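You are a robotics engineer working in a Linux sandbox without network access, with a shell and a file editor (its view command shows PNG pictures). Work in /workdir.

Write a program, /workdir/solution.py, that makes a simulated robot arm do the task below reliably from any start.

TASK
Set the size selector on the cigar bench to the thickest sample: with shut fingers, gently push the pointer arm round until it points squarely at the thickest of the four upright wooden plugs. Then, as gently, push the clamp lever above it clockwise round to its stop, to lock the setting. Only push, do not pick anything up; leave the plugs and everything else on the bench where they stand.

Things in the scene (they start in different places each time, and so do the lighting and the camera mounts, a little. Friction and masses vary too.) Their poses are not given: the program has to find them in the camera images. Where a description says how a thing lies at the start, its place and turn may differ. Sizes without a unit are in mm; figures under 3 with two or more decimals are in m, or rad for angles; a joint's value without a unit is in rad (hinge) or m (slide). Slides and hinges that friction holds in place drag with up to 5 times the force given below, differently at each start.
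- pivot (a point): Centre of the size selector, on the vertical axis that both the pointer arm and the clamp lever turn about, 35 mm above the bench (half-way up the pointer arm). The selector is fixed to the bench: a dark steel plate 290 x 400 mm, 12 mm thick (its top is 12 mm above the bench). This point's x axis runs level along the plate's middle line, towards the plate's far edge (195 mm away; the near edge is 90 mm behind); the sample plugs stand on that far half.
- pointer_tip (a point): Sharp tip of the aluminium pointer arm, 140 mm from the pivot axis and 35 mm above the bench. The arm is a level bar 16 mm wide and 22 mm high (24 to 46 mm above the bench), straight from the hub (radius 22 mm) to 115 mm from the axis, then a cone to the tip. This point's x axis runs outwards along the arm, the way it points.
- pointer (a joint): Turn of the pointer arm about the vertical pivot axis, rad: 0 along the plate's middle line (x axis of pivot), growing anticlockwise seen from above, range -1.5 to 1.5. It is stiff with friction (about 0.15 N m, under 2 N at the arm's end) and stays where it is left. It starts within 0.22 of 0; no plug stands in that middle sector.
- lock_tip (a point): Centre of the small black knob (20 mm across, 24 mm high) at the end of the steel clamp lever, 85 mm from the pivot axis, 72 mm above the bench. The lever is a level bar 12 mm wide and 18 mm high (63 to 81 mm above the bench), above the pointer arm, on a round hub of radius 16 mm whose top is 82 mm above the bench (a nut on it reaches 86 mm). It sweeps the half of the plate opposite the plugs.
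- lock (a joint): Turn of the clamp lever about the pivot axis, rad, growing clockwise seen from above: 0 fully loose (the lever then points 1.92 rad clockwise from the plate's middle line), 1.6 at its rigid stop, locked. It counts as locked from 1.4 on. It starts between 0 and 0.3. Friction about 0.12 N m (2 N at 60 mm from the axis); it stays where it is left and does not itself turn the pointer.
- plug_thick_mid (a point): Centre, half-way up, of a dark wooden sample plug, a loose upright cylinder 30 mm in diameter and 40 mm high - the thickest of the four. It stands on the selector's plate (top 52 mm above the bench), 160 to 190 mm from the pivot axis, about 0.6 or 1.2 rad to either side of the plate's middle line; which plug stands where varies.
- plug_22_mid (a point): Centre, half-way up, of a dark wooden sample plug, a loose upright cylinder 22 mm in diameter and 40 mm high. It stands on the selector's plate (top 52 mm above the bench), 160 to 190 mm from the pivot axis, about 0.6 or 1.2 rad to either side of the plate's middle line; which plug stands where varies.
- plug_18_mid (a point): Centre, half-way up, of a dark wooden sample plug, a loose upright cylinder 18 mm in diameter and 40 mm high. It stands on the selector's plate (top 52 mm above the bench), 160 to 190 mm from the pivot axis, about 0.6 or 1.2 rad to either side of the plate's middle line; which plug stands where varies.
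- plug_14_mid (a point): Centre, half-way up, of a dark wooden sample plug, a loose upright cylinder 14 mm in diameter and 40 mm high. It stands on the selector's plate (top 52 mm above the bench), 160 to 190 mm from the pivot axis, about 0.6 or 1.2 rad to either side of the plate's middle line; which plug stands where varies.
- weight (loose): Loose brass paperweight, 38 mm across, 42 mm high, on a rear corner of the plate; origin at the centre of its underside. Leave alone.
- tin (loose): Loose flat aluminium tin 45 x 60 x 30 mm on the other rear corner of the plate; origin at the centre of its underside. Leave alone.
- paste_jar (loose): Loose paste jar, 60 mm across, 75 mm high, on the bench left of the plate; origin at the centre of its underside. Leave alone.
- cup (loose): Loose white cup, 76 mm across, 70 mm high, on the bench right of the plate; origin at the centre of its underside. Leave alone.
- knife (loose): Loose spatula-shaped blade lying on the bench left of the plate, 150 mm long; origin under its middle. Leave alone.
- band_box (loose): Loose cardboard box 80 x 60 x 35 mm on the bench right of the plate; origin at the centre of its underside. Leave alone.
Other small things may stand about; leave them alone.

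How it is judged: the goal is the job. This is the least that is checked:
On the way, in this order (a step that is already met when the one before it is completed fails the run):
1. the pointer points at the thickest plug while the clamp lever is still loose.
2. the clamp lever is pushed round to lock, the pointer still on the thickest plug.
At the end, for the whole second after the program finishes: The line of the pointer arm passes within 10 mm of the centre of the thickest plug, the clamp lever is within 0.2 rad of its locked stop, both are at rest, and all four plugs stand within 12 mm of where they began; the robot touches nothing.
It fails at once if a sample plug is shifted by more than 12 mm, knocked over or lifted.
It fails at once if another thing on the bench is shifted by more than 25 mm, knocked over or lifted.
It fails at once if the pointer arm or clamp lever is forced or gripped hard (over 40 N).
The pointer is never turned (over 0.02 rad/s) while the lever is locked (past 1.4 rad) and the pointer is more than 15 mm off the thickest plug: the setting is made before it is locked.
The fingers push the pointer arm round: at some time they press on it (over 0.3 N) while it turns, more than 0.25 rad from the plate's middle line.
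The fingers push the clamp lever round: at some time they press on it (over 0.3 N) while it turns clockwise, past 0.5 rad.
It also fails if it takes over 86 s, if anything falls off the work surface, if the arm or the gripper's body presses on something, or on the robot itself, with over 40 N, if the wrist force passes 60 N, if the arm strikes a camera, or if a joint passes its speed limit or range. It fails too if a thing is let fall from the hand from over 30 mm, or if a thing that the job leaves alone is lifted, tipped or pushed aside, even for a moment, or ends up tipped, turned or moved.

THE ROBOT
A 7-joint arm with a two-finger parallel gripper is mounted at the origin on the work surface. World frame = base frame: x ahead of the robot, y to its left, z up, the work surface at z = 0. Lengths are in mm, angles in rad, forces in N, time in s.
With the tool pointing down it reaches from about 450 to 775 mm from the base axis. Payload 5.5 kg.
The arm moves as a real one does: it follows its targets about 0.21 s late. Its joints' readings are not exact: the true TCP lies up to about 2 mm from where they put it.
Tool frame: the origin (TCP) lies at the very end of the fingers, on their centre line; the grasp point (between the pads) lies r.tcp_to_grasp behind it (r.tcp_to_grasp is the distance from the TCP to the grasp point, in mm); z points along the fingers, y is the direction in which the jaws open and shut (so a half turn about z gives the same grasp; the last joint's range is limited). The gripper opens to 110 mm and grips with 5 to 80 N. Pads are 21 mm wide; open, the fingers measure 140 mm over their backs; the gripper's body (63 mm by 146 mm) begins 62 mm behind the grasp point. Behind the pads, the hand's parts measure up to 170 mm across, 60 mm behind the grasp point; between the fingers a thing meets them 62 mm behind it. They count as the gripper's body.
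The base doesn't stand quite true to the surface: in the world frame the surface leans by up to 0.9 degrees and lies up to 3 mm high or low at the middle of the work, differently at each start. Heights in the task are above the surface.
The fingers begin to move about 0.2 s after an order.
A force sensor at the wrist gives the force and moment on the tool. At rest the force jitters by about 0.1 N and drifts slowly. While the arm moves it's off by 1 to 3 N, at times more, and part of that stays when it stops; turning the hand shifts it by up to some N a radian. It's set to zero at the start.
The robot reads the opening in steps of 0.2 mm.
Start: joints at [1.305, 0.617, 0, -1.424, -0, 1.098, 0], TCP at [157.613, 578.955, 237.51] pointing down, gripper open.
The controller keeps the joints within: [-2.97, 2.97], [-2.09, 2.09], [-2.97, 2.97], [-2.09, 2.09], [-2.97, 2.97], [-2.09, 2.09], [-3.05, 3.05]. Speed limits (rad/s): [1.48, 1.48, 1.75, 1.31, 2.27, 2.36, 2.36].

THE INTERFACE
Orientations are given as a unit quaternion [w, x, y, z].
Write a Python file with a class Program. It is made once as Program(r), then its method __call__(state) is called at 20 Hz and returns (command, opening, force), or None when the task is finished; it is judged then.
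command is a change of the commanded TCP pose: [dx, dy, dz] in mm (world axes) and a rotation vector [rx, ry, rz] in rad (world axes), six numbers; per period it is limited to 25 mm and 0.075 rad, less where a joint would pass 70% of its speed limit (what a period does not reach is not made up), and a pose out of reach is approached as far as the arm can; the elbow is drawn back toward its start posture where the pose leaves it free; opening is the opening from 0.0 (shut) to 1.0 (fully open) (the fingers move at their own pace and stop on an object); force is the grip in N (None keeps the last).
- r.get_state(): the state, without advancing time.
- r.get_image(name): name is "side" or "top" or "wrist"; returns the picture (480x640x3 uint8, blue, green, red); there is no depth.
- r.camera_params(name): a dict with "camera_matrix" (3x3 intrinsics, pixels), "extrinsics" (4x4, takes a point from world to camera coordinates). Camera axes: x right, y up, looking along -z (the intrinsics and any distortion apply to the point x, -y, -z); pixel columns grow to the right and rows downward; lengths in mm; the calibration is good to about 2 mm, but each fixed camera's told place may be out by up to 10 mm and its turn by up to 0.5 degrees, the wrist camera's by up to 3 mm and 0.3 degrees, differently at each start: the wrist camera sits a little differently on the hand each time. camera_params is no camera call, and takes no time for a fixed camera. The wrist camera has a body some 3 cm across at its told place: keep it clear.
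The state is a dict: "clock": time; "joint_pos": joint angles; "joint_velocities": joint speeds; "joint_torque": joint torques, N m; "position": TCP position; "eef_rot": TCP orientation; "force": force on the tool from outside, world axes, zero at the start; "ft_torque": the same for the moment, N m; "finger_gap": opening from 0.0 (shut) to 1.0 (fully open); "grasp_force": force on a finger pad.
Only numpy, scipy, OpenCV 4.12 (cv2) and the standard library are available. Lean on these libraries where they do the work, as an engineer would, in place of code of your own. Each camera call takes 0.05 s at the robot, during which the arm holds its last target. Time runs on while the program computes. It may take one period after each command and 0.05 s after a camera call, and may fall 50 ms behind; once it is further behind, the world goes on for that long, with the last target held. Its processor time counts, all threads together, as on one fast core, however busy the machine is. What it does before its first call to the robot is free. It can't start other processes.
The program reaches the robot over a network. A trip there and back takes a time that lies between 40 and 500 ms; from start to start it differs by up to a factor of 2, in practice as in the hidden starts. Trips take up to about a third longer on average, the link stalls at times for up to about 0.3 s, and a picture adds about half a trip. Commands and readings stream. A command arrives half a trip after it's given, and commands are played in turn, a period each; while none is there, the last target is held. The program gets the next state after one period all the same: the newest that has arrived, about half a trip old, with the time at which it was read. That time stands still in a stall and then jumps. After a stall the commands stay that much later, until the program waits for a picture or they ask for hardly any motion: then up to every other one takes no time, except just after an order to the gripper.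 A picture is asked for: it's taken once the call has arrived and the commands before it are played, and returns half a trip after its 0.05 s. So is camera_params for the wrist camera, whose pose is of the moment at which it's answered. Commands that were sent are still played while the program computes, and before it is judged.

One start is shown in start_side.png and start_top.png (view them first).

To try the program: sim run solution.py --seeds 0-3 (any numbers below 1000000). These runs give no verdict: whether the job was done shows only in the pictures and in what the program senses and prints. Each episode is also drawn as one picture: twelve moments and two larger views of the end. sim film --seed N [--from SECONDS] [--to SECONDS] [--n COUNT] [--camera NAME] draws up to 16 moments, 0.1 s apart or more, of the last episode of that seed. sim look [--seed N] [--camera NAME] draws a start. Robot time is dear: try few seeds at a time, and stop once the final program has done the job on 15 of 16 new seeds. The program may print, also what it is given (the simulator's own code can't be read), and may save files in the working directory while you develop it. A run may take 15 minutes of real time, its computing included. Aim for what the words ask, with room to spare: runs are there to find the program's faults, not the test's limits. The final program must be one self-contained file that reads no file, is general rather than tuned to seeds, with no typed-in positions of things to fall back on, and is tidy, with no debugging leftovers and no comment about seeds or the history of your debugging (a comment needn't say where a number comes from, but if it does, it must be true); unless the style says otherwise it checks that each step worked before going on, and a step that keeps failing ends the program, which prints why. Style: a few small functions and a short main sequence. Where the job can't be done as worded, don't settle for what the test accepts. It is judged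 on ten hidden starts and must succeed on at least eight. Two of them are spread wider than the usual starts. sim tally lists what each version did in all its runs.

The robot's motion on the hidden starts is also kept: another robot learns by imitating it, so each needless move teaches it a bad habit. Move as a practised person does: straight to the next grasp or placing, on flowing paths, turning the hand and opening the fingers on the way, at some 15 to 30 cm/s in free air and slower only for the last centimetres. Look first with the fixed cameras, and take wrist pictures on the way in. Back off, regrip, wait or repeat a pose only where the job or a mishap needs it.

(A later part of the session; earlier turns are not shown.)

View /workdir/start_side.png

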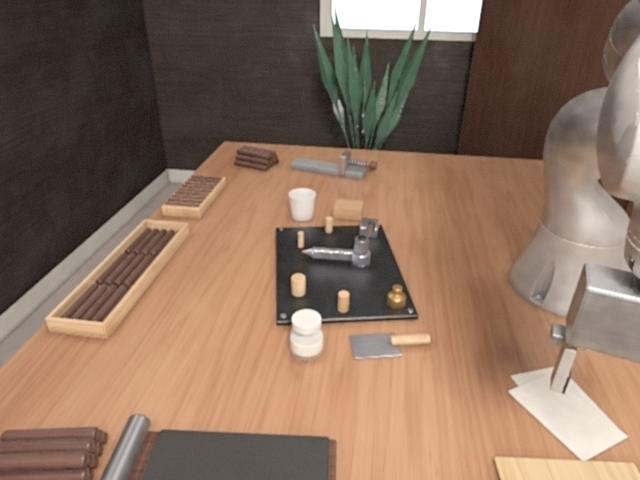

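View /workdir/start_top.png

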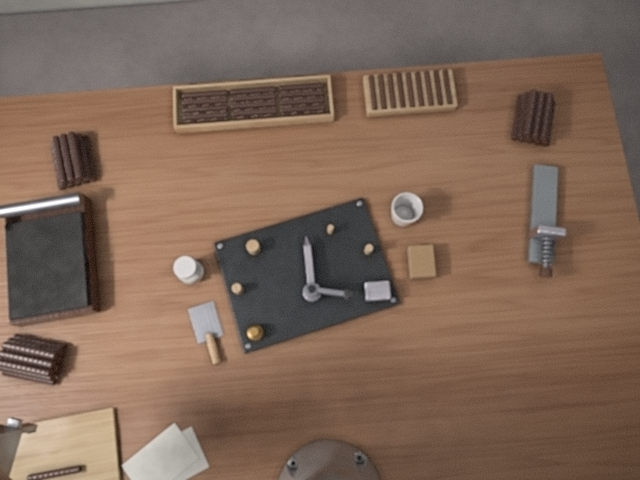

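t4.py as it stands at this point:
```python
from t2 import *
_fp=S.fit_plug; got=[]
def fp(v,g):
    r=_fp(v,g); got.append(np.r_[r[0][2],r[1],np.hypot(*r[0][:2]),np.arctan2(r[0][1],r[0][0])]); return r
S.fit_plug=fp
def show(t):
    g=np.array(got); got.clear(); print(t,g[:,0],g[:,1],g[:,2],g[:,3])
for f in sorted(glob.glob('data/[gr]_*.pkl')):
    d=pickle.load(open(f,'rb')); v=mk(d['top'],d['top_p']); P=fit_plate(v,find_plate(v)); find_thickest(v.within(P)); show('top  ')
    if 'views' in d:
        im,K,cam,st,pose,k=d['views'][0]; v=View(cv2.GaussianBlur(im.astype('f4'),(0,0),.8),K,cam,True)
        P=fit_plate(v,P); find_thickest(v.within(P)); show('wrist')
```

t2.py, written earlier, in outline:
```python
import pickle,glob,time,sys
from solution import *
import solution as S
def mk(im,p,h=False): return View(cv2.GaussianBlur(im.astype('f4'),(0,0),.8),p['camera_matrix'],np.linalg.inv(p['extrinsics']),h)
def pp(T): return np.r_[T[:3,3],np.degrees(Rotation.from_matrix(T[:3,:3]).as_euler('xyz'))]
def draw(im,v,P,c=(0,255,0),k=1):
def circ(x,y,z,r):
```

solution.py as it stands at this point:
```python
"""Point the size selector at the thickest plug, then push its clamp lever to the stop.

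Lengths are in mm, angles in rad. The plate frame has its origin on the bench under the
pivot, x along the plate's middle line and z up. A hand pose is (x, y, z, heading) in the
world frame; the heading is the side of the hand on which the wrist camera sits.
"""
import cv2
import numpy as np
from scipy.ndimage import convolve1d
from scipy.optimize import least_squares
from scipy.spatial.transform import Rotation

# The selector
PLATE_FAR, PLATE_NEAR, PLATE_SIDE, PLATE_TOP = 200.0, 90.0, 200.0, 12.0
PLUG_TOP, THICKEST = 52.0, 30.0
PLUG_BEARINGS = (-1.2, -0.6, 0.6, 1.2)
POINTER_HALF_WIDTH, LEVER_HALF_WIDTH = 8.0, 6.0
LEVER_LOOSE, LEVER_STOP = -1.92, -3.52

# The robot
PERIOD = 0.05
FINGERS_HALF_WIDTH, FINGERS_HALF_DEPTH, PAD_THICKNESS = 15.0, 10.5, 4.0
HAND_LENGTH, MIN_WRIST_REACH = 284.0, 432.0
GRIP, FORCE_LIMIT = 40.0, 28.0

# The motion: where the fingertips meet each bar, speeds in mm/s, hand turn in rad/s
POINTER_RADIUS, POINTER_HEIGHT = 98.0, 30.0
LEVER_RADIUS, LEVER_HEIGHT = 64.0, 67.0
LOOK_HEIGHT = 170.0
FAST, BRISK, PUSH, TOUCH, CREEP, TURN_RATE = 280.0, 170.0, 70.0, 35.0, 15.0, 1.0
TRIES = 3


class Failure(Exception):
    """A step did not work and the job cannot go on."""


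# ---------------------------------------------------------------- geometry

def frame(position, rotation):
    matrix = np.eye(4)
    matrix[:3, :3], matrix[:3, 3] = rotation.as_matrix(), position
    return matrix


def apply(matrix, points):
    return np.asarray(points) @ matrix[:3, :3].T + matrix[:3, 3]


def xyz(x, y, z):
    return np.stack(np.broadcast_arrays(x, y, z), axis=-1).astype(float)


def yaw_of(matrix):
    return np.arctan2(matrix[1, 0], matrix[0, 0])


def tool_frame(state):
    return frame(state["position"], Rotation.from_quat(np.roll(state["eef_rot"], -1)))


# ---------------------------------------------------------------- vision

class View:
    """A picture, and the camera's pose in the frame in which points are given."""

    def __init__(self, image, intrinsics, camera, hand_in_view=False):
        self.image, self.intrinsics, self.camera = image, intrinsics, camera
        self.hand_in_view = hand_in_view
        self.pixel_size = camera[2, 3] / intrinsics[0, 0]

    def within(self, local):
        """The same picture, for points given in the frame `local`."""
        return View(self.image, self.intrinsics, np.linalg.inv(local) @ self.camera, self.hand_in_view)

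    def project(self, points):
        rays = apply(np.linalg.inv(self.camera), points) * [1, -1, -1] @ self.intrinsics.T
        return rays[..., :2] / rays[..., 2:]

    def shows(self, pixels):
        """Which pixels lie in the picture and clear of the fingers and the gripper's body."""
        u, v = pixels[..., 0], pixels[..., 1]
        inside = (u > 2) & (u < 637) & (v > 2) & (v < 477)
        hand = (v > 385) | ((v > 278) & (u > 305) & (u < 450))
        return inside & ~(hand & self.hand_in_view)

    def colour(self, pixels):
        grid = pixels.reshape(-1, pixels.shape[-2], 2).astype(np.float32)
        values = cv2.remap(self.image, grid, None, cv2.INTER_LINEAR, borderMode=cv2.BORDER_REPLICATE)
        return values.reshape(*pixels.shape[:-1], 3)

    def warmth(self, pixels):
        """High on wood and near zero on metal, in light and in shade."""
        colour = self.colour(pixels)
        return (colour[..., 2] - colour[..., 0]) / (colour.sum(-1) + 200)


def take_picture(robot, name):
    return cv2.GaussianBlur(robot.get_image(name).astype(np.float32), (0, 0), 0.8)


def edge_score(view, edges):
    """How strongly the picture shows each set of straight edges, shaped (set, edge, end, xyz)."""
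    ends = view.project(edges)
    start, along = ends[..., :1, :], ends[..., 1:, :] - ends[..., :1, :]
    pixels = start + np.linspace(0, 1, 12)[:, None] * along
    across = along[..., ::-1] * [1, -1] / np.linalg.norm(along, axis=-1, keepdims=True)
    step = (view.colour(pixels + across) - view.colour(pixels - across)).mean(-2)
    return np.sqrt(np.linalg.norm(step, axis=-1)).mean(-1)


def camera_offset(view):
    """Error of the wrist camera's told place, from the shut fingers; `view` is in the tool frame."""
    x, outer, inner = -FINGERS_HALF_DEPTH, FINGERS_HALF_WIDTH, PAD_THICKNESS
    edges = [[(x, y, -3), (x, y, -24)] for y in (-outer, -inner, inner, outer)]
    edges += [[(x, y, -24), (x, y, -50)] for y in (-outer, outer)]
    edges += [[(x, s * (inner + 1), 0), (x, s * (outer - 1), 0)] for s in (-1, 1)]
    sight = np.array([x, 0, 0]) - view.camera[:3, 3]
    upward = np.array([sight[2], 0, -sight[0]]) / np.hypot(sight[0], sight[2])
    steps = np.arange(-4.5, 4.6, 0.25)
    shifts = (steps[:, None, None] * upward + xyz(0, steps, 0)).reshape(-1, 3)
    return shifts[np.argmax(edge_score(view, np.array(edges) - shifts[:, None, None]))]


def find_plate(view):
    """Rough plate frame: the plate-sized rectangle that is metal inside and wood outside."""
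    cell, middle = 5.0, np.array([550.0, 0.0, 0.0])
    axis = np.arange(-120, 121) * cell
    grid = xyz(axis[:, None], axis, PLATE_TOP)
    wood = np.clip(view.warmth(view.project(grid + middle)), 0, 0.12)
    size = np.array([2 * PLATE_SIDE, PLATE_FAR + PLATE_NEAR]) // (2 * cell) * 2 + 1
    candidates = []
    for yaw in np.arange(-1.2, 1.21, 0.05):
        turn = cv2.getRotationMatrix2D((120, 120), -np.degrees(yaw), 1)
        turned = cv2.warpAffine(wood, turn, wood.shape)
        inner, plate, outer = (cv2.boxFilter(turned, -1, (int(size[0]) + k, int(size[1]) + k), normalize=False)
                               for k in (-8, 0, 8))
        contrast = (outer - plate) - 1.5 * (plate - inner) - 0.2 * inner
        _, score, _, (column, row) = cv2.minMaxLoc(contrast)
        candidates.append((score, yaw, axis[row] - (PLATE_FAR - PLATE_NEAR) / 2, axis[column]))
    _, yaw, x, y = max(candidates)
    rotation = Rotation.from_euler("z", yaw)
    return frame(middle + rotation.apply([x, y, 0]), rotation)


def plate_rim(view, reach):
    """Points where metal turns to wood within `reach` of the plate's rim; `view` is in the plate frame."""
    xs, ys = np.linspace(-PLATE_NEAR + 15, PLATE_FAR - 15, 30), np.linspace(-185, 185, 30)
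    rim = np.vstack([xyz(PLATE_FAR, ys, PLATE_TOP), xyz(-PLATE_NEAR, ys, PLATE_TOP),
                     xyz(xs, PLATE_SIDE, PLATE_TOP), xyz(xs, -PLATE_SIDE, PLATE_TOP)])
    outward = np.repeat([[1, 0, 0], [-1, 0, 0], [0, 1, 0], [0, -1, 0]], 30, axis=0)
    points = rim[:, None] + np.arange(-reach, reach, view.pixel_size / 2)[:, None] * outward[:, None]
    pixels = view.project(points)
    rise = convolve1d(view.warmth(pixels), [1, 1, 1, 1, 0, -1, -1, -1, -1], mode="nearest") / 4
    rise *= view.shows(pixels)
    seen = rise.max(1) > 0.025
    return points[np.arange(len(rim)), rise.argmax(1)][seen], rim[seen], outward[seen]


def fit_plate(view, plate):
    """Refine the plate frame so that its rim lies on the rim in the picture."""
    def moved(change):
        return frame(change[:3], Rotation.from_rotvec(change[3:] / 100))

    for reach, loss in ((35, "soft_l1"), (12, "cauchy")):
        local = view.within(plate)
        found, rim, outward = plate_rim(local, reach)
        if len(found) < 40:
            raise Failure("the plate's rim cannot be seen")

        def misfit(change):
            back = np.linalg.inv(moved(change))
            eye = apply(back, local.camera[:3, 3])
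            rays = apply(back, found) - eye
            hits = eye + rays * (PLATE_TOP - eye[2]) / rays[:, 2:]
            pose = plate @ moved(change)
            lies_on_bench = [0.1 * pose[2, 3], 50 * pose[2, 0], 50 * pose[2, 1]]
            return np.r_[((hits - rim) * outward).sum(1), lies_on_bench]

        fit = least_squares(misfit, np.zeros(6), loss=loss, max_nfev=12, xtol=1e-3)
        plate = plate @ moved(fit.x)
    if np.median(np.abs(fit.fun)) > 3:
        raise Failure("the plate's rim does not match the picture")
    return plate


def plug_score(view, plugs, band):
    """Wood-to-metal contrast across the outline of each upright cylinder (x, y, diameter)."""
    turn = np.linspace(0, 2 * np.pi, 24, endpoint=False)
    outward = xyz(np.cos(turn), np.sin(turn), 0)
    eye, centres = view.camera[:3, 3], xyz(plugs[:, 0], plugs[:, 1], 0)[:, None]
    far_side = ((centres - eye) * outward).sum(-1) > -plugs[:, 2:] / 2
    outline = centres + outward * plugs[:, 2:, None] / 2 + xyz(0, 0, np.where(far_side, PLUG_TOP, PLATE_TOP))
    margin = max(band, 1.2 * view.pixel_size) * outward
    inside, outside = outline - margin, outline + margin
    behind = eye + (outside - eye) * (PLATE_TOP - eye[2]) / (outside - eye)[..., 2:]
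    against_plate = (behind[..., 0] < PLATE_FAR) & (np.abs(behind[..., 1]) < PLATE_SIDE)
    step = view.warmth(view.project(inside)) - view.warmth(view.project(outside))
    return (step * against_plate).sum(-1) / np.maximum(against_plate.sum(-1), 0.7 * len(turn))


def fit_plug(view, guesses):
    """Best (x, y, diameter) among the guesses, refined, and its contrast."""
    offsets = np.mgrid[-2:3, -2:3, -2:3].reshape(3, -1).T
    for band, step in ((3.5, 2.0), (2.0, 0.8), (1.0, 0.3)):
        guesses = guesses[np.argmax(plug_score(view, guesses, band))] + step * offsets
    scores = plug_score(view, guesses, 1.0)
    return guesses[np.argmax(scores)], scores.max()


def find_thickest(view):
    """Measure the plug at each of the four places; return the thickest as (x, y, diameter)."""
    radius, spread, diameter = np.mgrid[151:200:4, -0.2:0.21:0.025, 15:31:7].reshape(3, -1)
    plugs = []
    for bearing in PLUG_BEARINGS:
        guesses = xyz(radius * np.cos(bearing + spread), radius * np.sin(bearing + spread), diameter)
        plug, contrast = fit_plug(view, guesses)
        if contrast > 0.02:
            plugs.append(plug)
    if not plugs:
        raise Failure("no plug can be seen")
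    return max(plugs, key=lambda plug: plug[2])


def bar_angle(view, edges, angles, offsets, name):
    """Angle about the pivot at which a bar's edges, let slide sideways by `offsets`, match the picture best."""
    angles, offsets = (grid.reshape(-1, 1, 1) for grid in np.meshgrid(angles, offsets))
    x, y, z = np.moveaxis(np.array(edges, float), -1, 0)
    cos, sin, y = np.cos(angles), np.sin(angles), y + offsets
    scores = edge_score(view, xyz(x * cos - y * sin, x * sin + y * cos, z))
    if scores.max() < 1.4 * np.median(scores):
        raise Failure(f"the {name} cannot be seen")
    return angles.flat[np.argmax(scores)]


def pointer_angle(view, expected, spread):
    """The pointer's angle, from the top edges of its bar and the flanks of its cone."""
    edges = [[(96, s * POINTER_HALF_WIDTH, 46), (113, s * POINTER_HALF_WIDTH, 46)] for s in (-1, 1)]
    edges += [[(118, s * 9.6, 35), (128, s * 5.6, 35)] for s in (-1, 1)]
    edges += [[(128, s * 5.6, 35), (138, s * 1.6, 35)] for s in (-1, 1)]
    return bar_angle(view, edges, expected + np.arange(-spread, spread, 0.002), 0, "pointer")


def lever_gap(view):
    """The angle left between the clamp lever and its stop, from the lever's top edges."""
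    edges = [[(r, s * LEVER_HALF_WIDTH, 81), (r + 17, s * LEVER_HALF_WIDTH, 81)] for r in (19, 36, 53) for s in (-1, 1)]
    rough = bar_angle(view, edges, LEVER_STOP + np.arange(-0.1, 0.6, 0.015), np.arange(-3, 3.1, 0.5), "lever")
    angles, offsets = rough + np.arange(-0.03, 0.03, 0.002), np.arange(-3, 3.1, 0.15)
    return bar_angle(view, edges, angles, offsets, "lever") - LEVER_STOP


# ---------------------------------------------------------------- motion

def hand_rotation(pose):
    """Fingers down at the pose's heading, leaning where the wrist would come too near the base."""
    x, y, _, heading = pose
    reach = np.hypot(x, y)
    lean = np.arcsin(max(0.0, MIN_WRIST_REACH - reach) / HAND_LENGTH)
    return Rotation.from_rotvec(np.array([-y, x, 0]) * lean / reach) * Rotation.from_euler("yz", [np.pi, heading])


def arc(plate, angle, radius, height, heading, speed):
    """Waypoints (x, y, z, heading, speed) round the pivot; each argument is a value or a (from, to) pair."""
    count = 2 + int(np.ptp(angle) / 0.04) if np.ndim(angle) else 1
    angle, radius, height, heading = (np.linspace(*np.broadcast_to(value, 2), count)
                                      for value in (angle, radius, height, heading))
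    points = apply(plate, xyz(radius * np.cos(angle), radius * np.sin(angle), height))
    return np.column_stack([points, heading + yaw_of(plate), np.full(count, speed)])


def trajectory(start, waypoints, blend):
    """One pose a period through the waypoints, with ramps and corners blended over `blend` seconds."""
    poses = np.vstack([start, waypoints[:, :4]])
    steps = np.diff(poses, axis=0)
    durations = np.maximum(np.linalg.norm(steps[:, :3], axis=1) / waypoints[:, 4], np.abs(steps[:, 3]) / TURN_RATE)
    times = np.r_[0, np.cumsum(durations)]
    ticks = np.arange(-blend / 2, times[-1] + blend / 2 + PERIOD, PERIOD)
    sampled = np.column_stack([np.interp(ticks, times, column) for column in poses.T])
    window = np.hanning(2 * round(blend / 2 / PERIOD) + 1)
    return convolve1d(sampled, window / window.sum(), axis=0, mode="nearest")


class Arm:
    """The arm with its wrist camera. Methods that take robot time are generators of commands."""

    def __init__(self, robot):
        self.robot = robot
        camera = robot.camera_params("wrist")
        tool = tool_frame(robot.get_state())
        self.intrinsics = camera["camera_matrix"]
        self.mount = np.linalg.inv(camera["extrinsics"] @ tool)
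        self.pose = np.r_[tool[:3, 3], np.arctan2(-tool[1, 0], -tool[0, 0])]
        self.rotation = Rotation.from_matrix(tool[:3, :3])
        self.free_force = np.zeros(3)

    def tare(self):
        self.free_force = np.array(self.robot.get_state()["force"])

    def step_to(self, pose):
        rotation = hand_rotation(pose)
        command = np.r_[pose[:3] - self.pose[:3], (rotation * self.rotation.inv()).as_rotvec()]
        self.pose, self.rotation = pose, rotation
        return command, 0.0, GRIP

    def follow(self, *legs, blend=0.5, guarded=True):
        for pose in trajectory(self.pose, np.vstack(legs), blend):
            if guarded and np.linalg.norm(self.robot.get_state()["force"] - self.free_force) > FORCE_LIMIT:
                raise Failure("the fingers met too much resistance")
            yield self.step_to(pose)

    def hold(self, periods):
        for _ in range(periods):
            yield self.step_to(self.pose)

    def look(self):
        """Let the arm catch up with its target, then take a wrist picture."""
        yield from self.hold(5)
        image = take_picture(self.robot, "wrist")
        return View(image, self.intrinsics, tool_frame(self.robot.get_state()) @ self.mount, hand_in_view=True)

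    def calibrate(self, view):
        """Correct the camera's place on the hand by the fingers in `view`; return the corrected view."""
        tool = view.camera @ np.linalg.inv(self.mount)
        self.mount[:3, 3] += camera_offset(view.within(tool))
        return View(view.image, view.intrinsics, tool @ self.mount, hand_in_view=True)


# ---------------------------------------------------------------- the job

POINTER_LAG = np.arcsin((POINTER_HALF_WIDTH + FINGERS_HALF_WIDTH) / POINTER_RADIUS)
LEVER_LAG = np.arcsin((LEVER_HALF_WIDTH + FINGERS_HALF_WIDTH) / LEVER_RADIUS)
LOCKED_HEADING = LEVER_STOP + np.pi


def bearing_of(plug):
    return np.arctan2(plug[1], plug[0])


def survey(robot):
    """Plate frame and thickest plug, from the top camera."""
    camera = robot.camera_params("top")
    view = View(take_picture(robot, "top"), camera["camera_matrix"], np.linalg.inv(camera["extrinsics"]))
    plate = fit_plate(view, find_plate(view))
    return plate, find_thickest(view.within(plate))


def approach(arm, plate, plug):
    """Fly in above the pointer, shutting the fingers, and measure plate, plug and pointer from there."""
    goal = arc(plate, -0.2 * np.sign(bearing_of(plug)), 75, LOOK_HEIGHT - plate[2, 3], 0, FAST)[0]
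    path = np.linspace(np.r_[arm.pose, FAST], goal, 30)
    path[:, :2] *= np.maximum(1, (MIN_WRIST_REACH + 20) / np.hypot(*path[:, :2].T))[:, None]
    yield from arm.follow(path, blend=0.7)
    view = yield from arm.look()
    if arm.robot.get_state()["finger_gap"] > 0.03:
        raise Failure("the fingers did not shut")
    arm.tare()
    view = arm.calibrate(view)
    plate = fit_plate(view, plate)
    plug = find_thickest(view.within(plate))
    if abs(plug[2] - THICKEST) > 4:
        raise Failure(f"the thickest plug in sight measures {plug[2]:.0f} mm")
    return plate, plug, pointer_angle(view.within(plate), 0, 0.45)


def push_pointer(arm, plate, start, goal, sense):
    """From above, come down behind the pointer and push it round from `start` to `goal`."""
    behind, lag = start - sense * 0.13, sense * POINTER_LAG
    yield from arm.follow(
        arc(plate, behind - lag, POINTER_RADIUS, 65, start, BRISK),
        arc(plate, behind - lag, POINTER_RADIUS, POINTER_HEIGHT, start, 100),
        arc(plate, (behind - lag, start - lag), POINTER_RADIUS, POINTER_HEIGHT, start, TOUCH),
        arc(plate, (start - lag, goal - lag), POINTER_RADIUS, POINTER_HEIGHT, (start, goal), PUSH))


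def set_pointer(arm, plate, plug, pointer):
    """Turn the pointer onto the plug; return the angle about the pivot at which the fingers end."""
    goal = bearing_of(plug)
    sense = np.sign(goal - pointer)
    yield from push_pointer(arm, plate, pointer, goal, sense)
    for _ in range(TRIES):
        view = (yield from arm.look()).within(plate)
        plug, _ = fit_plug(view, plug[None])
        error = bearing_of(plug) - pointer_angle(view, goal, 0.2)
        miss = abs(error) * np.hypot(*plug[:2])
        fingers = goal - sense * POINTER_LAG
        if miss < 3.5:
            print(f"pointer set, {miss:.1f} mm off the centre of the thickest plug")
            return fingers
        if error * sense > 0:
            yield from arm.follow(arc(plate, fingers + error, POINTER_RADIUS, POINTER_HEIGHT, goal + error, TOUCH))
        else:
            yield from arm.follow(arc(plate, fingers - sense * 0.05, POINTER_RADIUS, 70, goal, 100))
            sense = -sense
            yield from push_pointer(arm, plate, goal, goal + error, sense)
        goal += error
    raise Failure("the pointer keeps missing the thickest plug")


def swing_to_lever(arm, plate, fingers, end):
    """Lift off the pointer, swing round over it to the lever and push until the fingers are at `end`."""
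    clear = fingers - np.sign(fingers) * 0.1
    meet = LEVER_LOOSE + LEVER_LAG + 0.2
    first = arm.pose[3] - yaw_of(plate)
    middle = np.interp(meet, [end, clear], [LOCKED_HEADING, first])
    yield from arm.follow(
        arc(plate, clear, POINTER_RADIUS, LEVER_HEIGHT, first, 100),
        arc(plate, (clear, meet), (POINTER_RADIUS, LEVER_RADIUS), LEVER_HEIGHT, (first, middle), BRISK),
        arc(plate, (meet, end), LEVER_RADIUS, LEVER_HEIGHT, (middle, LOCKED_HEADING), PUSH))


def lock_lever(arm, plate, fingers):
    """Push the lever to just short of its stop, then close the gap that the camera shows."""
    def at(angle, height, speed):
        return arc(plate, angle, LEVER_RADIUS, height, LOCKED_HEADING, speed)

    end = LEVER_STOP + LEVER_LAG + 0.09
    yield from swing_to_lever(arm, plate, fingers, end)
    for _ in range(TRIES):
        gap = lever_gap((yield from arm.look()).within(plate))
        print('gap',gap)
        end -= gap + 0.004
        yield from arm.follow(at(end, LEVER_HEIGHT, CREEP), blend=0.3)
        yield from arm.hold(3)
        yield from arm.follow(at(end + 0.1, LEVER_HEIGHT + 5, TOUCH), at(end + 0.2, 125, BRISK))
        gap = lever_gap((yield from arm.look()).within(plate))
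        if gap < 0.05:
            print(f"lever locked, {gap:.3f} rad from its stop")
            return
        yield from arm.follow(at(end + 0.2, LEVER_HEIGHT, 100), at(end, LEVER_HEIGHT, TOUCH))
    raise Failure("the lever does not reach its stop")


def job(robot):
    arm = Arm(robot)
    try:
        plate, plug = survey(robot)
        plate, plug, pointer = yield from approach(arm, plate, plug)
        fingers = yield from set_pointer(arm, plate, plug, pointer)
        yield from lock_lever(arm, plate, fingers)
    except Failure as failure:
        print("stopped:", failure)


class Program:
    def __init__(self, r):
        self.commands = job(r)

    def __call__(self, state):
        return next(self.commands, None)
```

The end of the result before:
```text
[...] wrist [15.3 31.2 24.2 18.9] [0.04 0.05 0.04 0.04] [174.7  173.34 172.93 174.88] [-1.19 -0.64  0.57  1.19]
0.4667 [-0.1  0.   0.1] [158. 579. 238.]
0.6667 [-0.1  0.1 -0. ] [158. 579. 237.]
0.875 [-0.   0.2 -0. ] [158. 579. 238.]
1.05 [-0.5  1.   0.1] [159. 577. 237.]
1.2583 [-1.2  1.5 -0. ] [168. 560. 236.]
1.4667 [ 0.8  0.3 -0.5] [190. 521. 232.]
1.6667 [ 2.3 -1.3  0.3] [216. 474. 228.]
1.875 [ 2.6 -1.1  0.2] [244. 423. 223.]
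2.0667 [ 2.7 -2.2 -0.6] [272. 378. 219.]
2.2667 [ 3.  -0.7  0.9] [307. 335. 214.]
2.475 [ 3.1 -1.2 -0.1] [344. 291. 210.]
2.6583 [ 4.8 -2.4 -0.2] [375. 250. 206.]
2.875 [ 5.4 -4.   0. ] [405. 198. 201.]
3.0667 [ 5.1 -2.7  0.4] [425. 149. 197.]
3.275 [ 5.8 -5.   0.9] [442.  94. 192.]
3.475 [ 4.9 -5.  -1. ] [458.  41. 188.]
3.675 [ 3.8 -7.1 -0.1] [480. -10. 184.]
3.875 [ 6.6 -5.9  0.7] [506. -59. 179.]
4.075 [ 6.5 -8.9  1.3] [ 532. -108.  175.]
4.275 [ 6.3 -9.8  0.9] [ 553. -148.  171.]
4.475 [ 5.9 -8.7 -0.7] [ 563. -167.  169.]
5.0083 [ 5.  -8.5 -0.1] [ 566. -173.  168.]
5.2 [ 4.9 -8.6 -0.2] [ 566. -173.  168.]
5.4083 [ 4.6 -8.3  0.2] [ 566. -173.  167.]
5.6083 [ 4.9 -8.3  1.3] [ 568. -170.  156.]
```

```bash
cd /workdir; python3 - <<'E'
s=open('solution.py').read()
s=s.replace("    step = view.warmth(view.project(inside)) - view.warmth(view.project(outside))\n","    step = (view.colour(view.project(inside)) - view.colour(view.project(outside))) @ [-1, 0, 1]\n")
s=s.replace("""    scores = plug_score(view, guesses, 1.0)
    return guesses[np.argmax(scores)], scores.max()
""","""    plug = guesses[np.argmax(plug_score(view, guesses, 1.0))]
    return plug, plug_score(view, plug[None], 3.5)[0]
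""")
s=s.replace("contrast > 0.02","contrast > 10")
open('solution.py','w').write(s)
E
python3 t4.py; cat solution.py tail.py > dev.py; sim run dev.py --seeds 0-3
```

```text
top   [27.7 15.3 18.8 11. ] [29.59 26.07 26.79 22.45] [178.85 177.83 183.02 177.15] [-1.21 -0.6   0.58  1.15]
top   [21.8 28.4 14.2 16.4] [26.53 25.94 21.93 24.29] [171.38 179.58 177.88 179.85] [-1.15 -0.57  0.56  1.25]
top   [12.7 27.6 19.4 15.8] [23.87 25.98 25.06 26.  ] [173.93 170.97 176.67 180.41] [-1.24 -0.6   0.6   1.2 ]
top   [16.  19.2 11.8 28. ] [23.2  22.93 16.93 21.04] [174.39 176.84 180.68 191.95] [-1.21 -0.63  0.58  1.17]
top   [14.1 29.2 21.1 16.2] [26.81 29.27 28.26 27.3 ] [172.87 173.09 176.66 178.98] [-1.19 -0.64  0.58  1.18]
top   [28.4 12.7 20.  14.4] [26.13 19.91 22.51 20.51] [177.75 168.83 186.13 187.68] [-1.19 -0.58  0.59  1.2 ]
top   [13.8 20.3 28.  16. ] [15.53 19.62 20.06 19.08] [178.95 174.16 175.94 185.89] [-1.15 -0.59  0.65  1.17]
top   [12.5 19.4 27.5 13.5] [22.38 25.07 27.61 23.94] [179.47 179.31 172.67 181.06] [-1.17 -0.62  0.6   1.24]
top   [15.8 20.  28.5 12.2] [28.03 28.28 28.78 23.9 ] [169.03 178.52 174.75 179.14] [-1.2  -0.55  0.6   1.21]
top   [28.3 19.2 11.9 15.5] [27.17 23.68 21.15 25.14] [171.55 190.14 176.51 188.19] [-1.15 -0.6   0.56  1.18]
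top   [17.2 27.9 18.9 12.8] [25.07 25.71 23.11 20.26] [181.64 182.18 181.88 184.74] [-1.21 -0.58  0.58  1.19]
top   [20.3 16.5 27.5 12.2] [28.09 27.08 27.83 23.21] [166.73 167.33 177.25 171.61] [-1.22 -0.58  0.61  1.21]
top   [27.5 15.  18.2 11.7] [29.53 26.15 26.64 22.59] [179.14 177.91 183.69 177.43] [-1.21 -0.59  0.58  1.15]
wrist [29.  17.  21.2 12.7] [34.38 53.55 64.43 71.33] [176.39 174.31 180.63 176.32] [-1.22 -0.6   0.6   1.17]
top   [21.8 28.4 14.1 16.5] [26.47 26.01 22.29 24.46] [171.21 179.58 178.14 179.95] [-1.15 -0.57  0.55  1.25]
wrist [21.  29.3 12.8 16.8] [60.28 71.79 59.35 47.53] [173.83 179.99 174.24 175.4 ] [-1.16 -0.6   0.54  1.26]
top   [14.1 29.3 21.1 16.5] [26.59 29.44 28.15 27.25] [172.76 173.08 176.66 178.52] [-1.19 -0.64  0.58  1.19]
wrist [12.2 28.7 20.6 16.4] [71.78 81.56 69.36 63.02] [174.81 173.26 172.74 175.08] [-1.19 -0.65  0.56  1.19]
seed 0: ran (14.11 s, 0.12 s of it while the program computed)
  peaks (forces smoothed over 0.04 s; joint_speed as a share of its limit): {'wrist_N': 37.16, 'joint_speed': 0.43}
  printed:
    pointer set, 2.7 mm off the centre of the thickest plug
    gap 0.04300000000000015
    stopped: the fingers met too much resistance
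    data/r_1799213534252568544.pkl
seed 1: ran (15.62 s, 0.11 s of it while the program computed)
  peaks (forces smoothed over 0.04 s; joint_speed as a share of its limit): {'wrist_N': 14.97, 'joint_speed': 0.31}
  printed:
    pointer set, 0.5 mm off the centre of the thickest plug
    gap 0.10999999999999988
    lever locked, 0.005 rad from its stop
    data/r_1799213535906461731.pkl
seed 2: ran (16.93 s, 0.11 s of it while the program computed)
  peaks (forces smoothed over 0.04 s; joint_speed as a share of its limit): {'wrist_N': 15.43, 'joint_speed': 0.41}
  printed:
    pointer set, 0.0 mm off the centre of the thickest plug
    gap 0.06700000000000017
    lever locked, -0.010 rad from its stop
    data/r_1799213538044835576.pkl
seed 3: ran (14.0 s, 0.08 s of it while the program computed)
  peaks (forces smoothed over 0.04 s; joint_speed as a share of its limit): {'wrist_N': 36.27, 'joint_speed': 0.39}
  printed:
    pointer set, 0.5 mm off the centre of the thickest plug
    gap 0.05500000000000016
    stopped: the fingers met too much resistance
    data/r_1799213534011517771.pkl
seed 0 drawn, picture: /workdir/pics/film_22_0.png
seed 1 drawn, picture: /workdir/pics/film_22_1.png
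seed 2 drawn, picture: /workdir/pics/film_22_2.png
seed 3 drawn, picture: /workdir/pics/film_22_3.png
4 run
```

```bash
cd /workdir; cat > t5.py <<'E'
import sys
from t2 import *
fs=sorted(glob.glob('data/r_*.pkl'))[int(sys.argv[1]):]
rows=[]
for f in fs:
    d=pickle.load(open(f,'rb')); P=[r for n,r in d['calls'] if n=='fit_plate'][-1]
    print(f,pp(P),[(n,r) for n,r in d['calls'] if n in('camera_offset','lever_gap')])
    lg=[r for n,r in d['calls'] if n=='lever_gap']
    if not lg: continue
    r=[]
    for g,(im,K,cam,st,pose,k) in zip(lg,d['views'][-len(lg):]):
        v=View(im,K,cam,True).within(P); r.append(overlay(im,v,None,None,g+LEVER_STOP,k=3)[450:1230,500:1400])
    while len(r)<2: r.append(r[0]*0)
    rows.append(np.hstack(r[:2]))
    k=d['views'][-len(lg)][-1]; F0=d['views'][0][3]['force']
    if len(sys.argv)>2:
      for st,pose in d['log'][k-int(sys.argv[2]):k+30:2]:
        a=apply(np.linalg.inv(P),st['position']);c=apply(np.linalg.inv(P),pose[:3]);an=np.arctan2(a[1],a[0])
        F=P[:3,:3].T@(st['force']-F0)
        ph=lambda a:(np.arctan2(a[1],a[0])-2)%(2*np.pi)+2-2*np.pi
        print('%.2f cmd %.3f act %.3f r %.1f z %.1f Ft %.1f Fr %.1f Fz %.1f q4 %.2f gap %.3f'%(st['clock'],ph(c),ph(a),np.hypot(*a[:2]),a[2],-F[0]*np.sin(an)+F[1]*np.cos(an),F[0]*np.cos(an)+F[1]*np.sin(an),F[2],st['joint_pos'][3],st['finger_gap']))
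cv2.imwrite('v.png',np.vstack(rows))
E
python3 t5.py -4 16
```

View /workdir/v.png

```text
data/r_1799213534011517771.pkl [480.93 -53.88  -4.29  -0.88  -1.13   3.72] [('camera_offset', array([ 0.22, -1.  , -0.11])), ('lever_gap', np.float64(0.05500000000000016))]
10.53 cmd -2.863 act -2.359 r 62.7 z 67.3 Ft 10.0 Fr -2.6 Fz 0.4 q4 -1.98 gap 0.004
10.63 cmd -2.968 act -2.470 r 62.6 z 67.2 Ft 9.7 Fr -1.9 Fz -0.7 q4 -2.00 gap 0.004
10.72 cmd -3.048 act -2.572 r 62.6 z 67.2 Ft 9.6 Fr -3.0 Fz -1.0 q4 -2.02 gap 0.004
10.82 cmd -3.087 act -2.684 r 62.6 z 67.2 Ft 7.8 Fr -2.1 Fz -0.0 q4 -2.02 gap 0.004
10.93 cmd -3.095 act -2.803 r 62.5 z 67.2 Ft 8.6 Fr -2.2 Fz 0.5 q4 -2.03 gap 0.004
11.01 cmd -3.096 act -2.882 r 62.6 z 67.1 Ft 8.0 Fr -3.0 Fz -0.2 q4 -2.03 gap 0.004
11.08 cmd -3.096 act -2.952 r 62.8 z 67.1 Ft 6.7 Fr -2.5 Fz -1.1 q4 -2.03 gap 0.004
11.23 cmd -3.096 act -3.044 r 63.3 z 67.1 Ft 6.3 Fr -1.7 Fz 0.4 q4 -2.03 gap 0.004
11.65 cmd -3.096 act -3.088 r 63.7 z 67.1 Ft 6.3 Fr -1.8 Fz -0.3 q4 -2.03 gap 0.004
11.77 cmd -3.097 act -3.090 r 63.7 z 67.1 Ft 6.4 Fr -1.9 Fz -0.4 q4 -2.03 gap 0.004
11.86 cmd -3.108 act -3.090 r 63.7 z 67.1 Ft 6.4 Fr -1.9 Fz -0.5 q4 -2.03 gap 0.004
11.97 cmd -3.131 act -3.090 r 63.7 z 67.1 Ft 6.4 Fr -1.9 Fz -0.4 q4 -2.03 gap 0.004
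12.07 cmd -3.150 act -3.090 r 63.7 z 67.1 Ft 6.5 Fr -1.9 Fz -0.4 q4 -2.03 gap 0.004
12.17 cmd -3.155 act -3.093 r 63.7 z 67.1 Ft 6.6 Fr -1.8 Fz -0.3 q4 -2.03 gap 0.004
12.27 cmd -3.155 act -3.104 r 63.7 z 67.1 Ft 6.6 Fr -2.0 Fz 0.0 q4 -2.03 gap 0.004
12.37 cmd -3.155 act -3.117 r 63.6 z 67.1 Ft 16.9 Fr -1.2 Fz -0.3 q4 -2.03 gap 0.004
12.46 cmd -3.155 act -3.121 r 63.6 z 67.1 Ft 26.7 Fr -0.3 Fz -0.8 q4 -2.03 gap 0.004
data/r_1799213534252568544.pkl [ 488.45 -149.58   -0.14   -0.24    0.24  -22.28] [('camera_offset', array([-1.34,  0.75,  0.67])), ('lever_gap', np.float64(0.04300000000000015))]
10.79 cmd -2.856 act -2.332 r 62.4 z 67.3 Ft 14.6 Fr 0.4 Fz 0.9 q4 -1.94 gap 0.004
10.90 cmd -2.961 act -2.453 r 62.4 z 67.3 Ft 14.4 Fr -1.9 Fz 0.2 q4 -1.95 gap 0.004
11.01 cmd -3.043 act -2.573 r 62.4 z 67.3 Ft 13.6 Fr -1.7 Fz 0.5 q4 -1.96 gap 0.004
11.10 cmd -3.085 act -2.675 r 62.5 z 67.2 Ft 13.8 Fr -1.7 Fz 0.1 q4 -1.97 gap 0.004
11.21 cmd -3.095 act -2.795 r 62.5 z 67.2 Ft 11.5 Fr -1.4 Fz -0.2 q4 -1.98 gap 0.004
11.30 cmd -3.096 act -2.892 r 62.6 z 67.2 Ft 12.5 Fr -1.8 Fz 0.8 q4 -1.98 gap 0.004
11.40 cmd -3.096 act -2.979 r 63.0 z 67.1 Ft 11.1 Fr -2.4 Fz 0.1 q4 -1.99 gap 0.004
11.49 cmd -3.096 act -3.034 r 63.3 z 67.1 Ft 10.0 Fr -2.0 Fz -0.7 q4 -1.99 gap 0.004
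11.90 cmd -3.096 act -3.087 r 63.7 z 67.1 Ft 10.0 Fr -2.3 Fz 0.3 q4 -1.99 gap 0.004
11.98 cmd -3.097 act -3.089 r 63.7 z 67.1 Ft 9.9 Fr -2.3 Fz 0.3 q4 -1.99 gap 0.004
12.08 cmd -3.108 act -3.089 r 63.7 z 67.1 Ft 10.0 Fr -2.3 Fz 0.2 q4 -1.99 gap 0.004
12.20 cmd -3.130 act -3.089 r 63.8 z 67.1 Ft 9.9 Fr -2.4 Fz 0.3 q4 -1.99 gap 0.004
12.30 cmd -3.142 act -3.089 r 63.7 z 67.1 Ft 10.0 Fr -2.3 Fz 0.0 q4 -1.99 gap 0.004
12.40 cmd -3.143 act -3.094 r 63.7 z 67.1 Ft 10.2 Fr -2.1 Fz 0.1 q4 -1.99 gap 0.004
12.50 cmd -3.143 act -3.104 r 63.7 z 67.1 Ft 17.6 Fr -2.6 Fz 0.5 q4 -1.99 gap 0.004
12.59 cmd -3.143 act -3.107 r 63.7 z 67.1 Ft 27.6 Fr -2.3 Fz 1.7 q4 -1.99 gap 0.004
data/r_1799213535906461731.pkl [466.89 162.38  -1.14   0.88   0.32  20.7 ] [('camera_offset', array([-0.45, -2.5 ,  0.22])), ('lever_gap', np.float64(0.10999999999999988)), ('lever_gap', np.float64(0.004999999999999893))]
10.38 cmd -2.869 act -2.326 r 62.3 z 67.4 Ft 10.6 Fr -6.8 Fz 0.4 q4 -1.97 gap 0.004
10.49 cmd -2.974 act -2.456 r 62.3 z 67.3 Ft 10.7 Fr -5.5 Fz -0.0 q4 -1.98 gap 0.004
10.59 cmd -3.052 act -2.567 r 62.3 z 67.3 Ft 10.1 Fr -5.4 Fz 0.0 q4 -2.00 gap 0.004
10.70 cmd -3.088 act -2.688 r 62.3 z 67.3 Ft 9.2 Fr -4.1 Fz 0.8 q4 -2.01 gap 0.004
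10.80 cmd -3.096 act -2.799 r 62.3 z 67.2 Ft 7.4 Fr -4.1 Fz -0.2 q4 -2.02 gap 0.004
10.88 cmd -3.096 act -2.887 r 62.5 z 67.2 Ft 8.2 Fr -3.2 Fz -0.2 q4 -2.03 gap 0.004
11.00 cmd -3.096 act -2.988 r 62.8 z 67.2 Ft 8.1 Fr -3.0 Fz 0.8 q4 -2.03 gap 0.004
11.08 cmd -3.096 act -3.036 r 63.1 z 67.2 Ft 6.9 Fr -2.4 Fz 1.3 q4 -2.03 gap 0.004
11.53 cmd -3.096 act -3.088 r 63.5 z 67.1 Ft 7.2 Fr -3.0 Fz 0.3 q4 -2.03 gap 0.004
11.62 cmd -3.097 act -3.088 r 63.5 z 67.1 Ft 7.3 Fr -3.1 Fz 0.2 q4 -2.03 gap 0.004
11.74 cmd -3.108 act -3.089 r 63.5 z 67.1 Ft 7.3 Fr -3.2 Fz 0.3 q4 -2.03 gap 0.004
11.84 cmd -3.131 act -3.089 r 63.5 z 67.1 Ft 7.3 Fr -3.1 Fz 0.3 q4 -2.03 gap 0.004
11.93 cmd -3.154 act -3.089 r 63.5 z 67.1 Ft 7.3 Fr -3.2 Fz 0.3 q4 -2.03 gap 0.004
12.03 cmd -3.178 act -3.091 r 63.5 z 67.1 Ft 7.8 Fr -3.7 Fz 0.1 q4 -2.03 gap 0.004
12.12 cmd -3.199 act -3.100 r 63.5 z 67.1 Ft 7.6 Fr -3.3 Fz 0.1 q4 -2.03 gap 0.004
12.22 cmd -3.209 act -3.115 r 63.5 z 67.1 Ft 7.2 Fr -3.1 Fz 0.6 q4 -2.03 gap 0.004
12.32 cmd -3.210 act -3.135 r 63.5 z 67.1 Ft 7.7 Fr -3.3 Fz 0.0 q4 -2.03 gap 0.004
12.43 cmd -3.210 act -3.159 r 63.5 z 67.1 Ft 7.6 Fr -3.0 Fz 0.3 q4 -2.03 gap 0.004
12.53 cmd -3.210 act -3.180 r 63.5 z 67.1 Ft 7.2 Fr -2.8 Fz 0.5 q4 -2.03 gap 0.004
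12.63 cmd -3.209 act -3.193 r 63.5 z 67.1 Ft 6.9 Fr -2.9 Fz 0.6 q4 -2.03 gap 0.004
12.73 cmd -3.203 act -3.199 r 63.6 z 67.1 Ft 7.0 Fr -2.7 Fz 0.7 q4 -2.03 gap 0.004
12.83 cmd -3.181 act -3.201 r 63.6 z 67.1 Ft 7.0 Fr -2.7 Fz 0.4 q4 -2.03 gap 0.004
12.93 cmd -3.146 act -3.203 r 63.6 z 67.1 Ft 6.9 Fr -2.8 Fz 0.5 q4 -2.03 gap 0.004
data/r_1799213538044835576.pkl [ 498.86 -111.62   -5.15    0.22   -0.46  -18.93] [('camera_offset', array([-1.34, -0.5 ,  0.67])), ('lever_gap', np.float64(0.06700000000000017)), ('lever_gap', np.float64(-0.010000000000000231))]
11.50 cmd -2.826 act -2.125 r 62.4 z 67.4 Ft 12.4 Fr -5.3 Fz 0.0 q4 -1.91 gap 0.004
11.62 cmd -2.934 act -2.255 r 62.4 z 67.4 Ft 12.0 Fr -5.0 Fz -0.1 q4 -1.93 gap 0.004
11.72 cmd -3.025 act -2.376 r 62.4 z 67.3 Ft 10.9 Fr -4.1 Fz 1.1 q4 -1.95 gap 0.004
11.81 cmd -3.079 act -2.468 r 62.4 z 67.3 Ft 11.7 Fr -4.0 Fz 1.4 q4 -1.96 gap 0.004
11.89 cmd -3.095 act -2.561 r 62.4 z 67.2 Ft 11.7 Fr -3.9 Fz 0.6 q4 -1.96 gap 0.004
12.03 cmd -3.096 act -2.709 r 62.4 z 67.2 Ft 10.6 Fr -3.9 Fz 0.2 q4 -1.98 gap 0.004
12.12 cmd -3.096 act -2.819 r 62.4 z 67.2 Ft 10.1 Fr -4.3 Fz -0.5 q4 -1.98 gap 0.004
12.21 cmd -3.096 act -2.905 r 62.5 z 67.2 Ft 9.9 Fr -4.5 Fz 0.6 q4 -1.99 gap 0.004
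12.79 cmd -3.096 act -3.087 r 63.7 z 67.1 Ft 7.8 Fr -2.7 Fz 0.5 q4 -1.99 gap 0.004
12.89 cmd -3.097 act -3.087 r 63.7 z 67.1 Ft 7.7 Fr -2.6 Fz 0.5 q4 -1.99 gap 0.004
13.00 cmd -3.108 act -3.089 r 63.7 z 67.1 Ft 7.9 Fr -2.9 Fz 0.3 q4 -1.99 gap 0.004
13.11 cmd -3.131 act -3.088 r 63.6 z 67.1 Ft 7.9 Fr -2.9 Fz 0.4 q4 -1.99 gap 0.004
13.20 cmd -3.153 act -3.088 r 63.7 z 67.1 Ft 7.8 Fr -2.8 Fz 0.3 q4 -1.99 gap 0.004
13.28 cmd -3.165 act -3.089 r 63.7 z 67.1 Ft 7.9 Fr -2.9 Fz 0.3 q4 -1.99 gap 0.004
13.38 cmd -3.167 act -3.091 r 63.6 z 67.1 Ft 8.3 Fr -3.2 Fz 0.1 q4 -1.99 gap 0.004
13.49 cmd -3.167 act -3.100 r 63.6 z 67.1 Ft 8.1 Fr -2.7 Fz 0.4 q4 -1.99 gap 0.004
13.61 cmd -3.167 act -3.120 r 63.6 z 67.1 Ft 8.5 Fr -2.8 Fz 0.4 q4 -1.99 gap 0.004
13.70 cmd -3.167 act -3.137 r 63.6 z 67.1 Ft 8.1 Fr -3.1 Fz 0.2 q4 -1.99 gap 0.004
13.80 cmd -3.164 act -3.150 r 63.7 z 67.1 Ft 8.0 Fr -3.2 Fz 0.2 q4 -1.99 gap 0.004
13.88 cmd -3.151 act -3.155 r 63.7 z 67.0 Ft 7.8 Fr -3.3 Fz 0.1 q4 -1.99 gap 0.004
14.00 cmd -3.122 act -3.158 r 63.6 z 67.1 Ft 8.2 Fr -3.5 Fz -0.0 q4 -1.99 gap 0.004
14.11 cmd -3.083 act -3.159 r 63.7 z 67.1 Ft 8.5 Fr -3.7 Fz 0.1 q4 -1.99 gap 0.004
14.19 cmd -3.046 act -3.159 r 63.6 z 67.1 Ft 8.5 Fr -3.6 Fz -0.2 q4 -1.99 gap 0.004
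```

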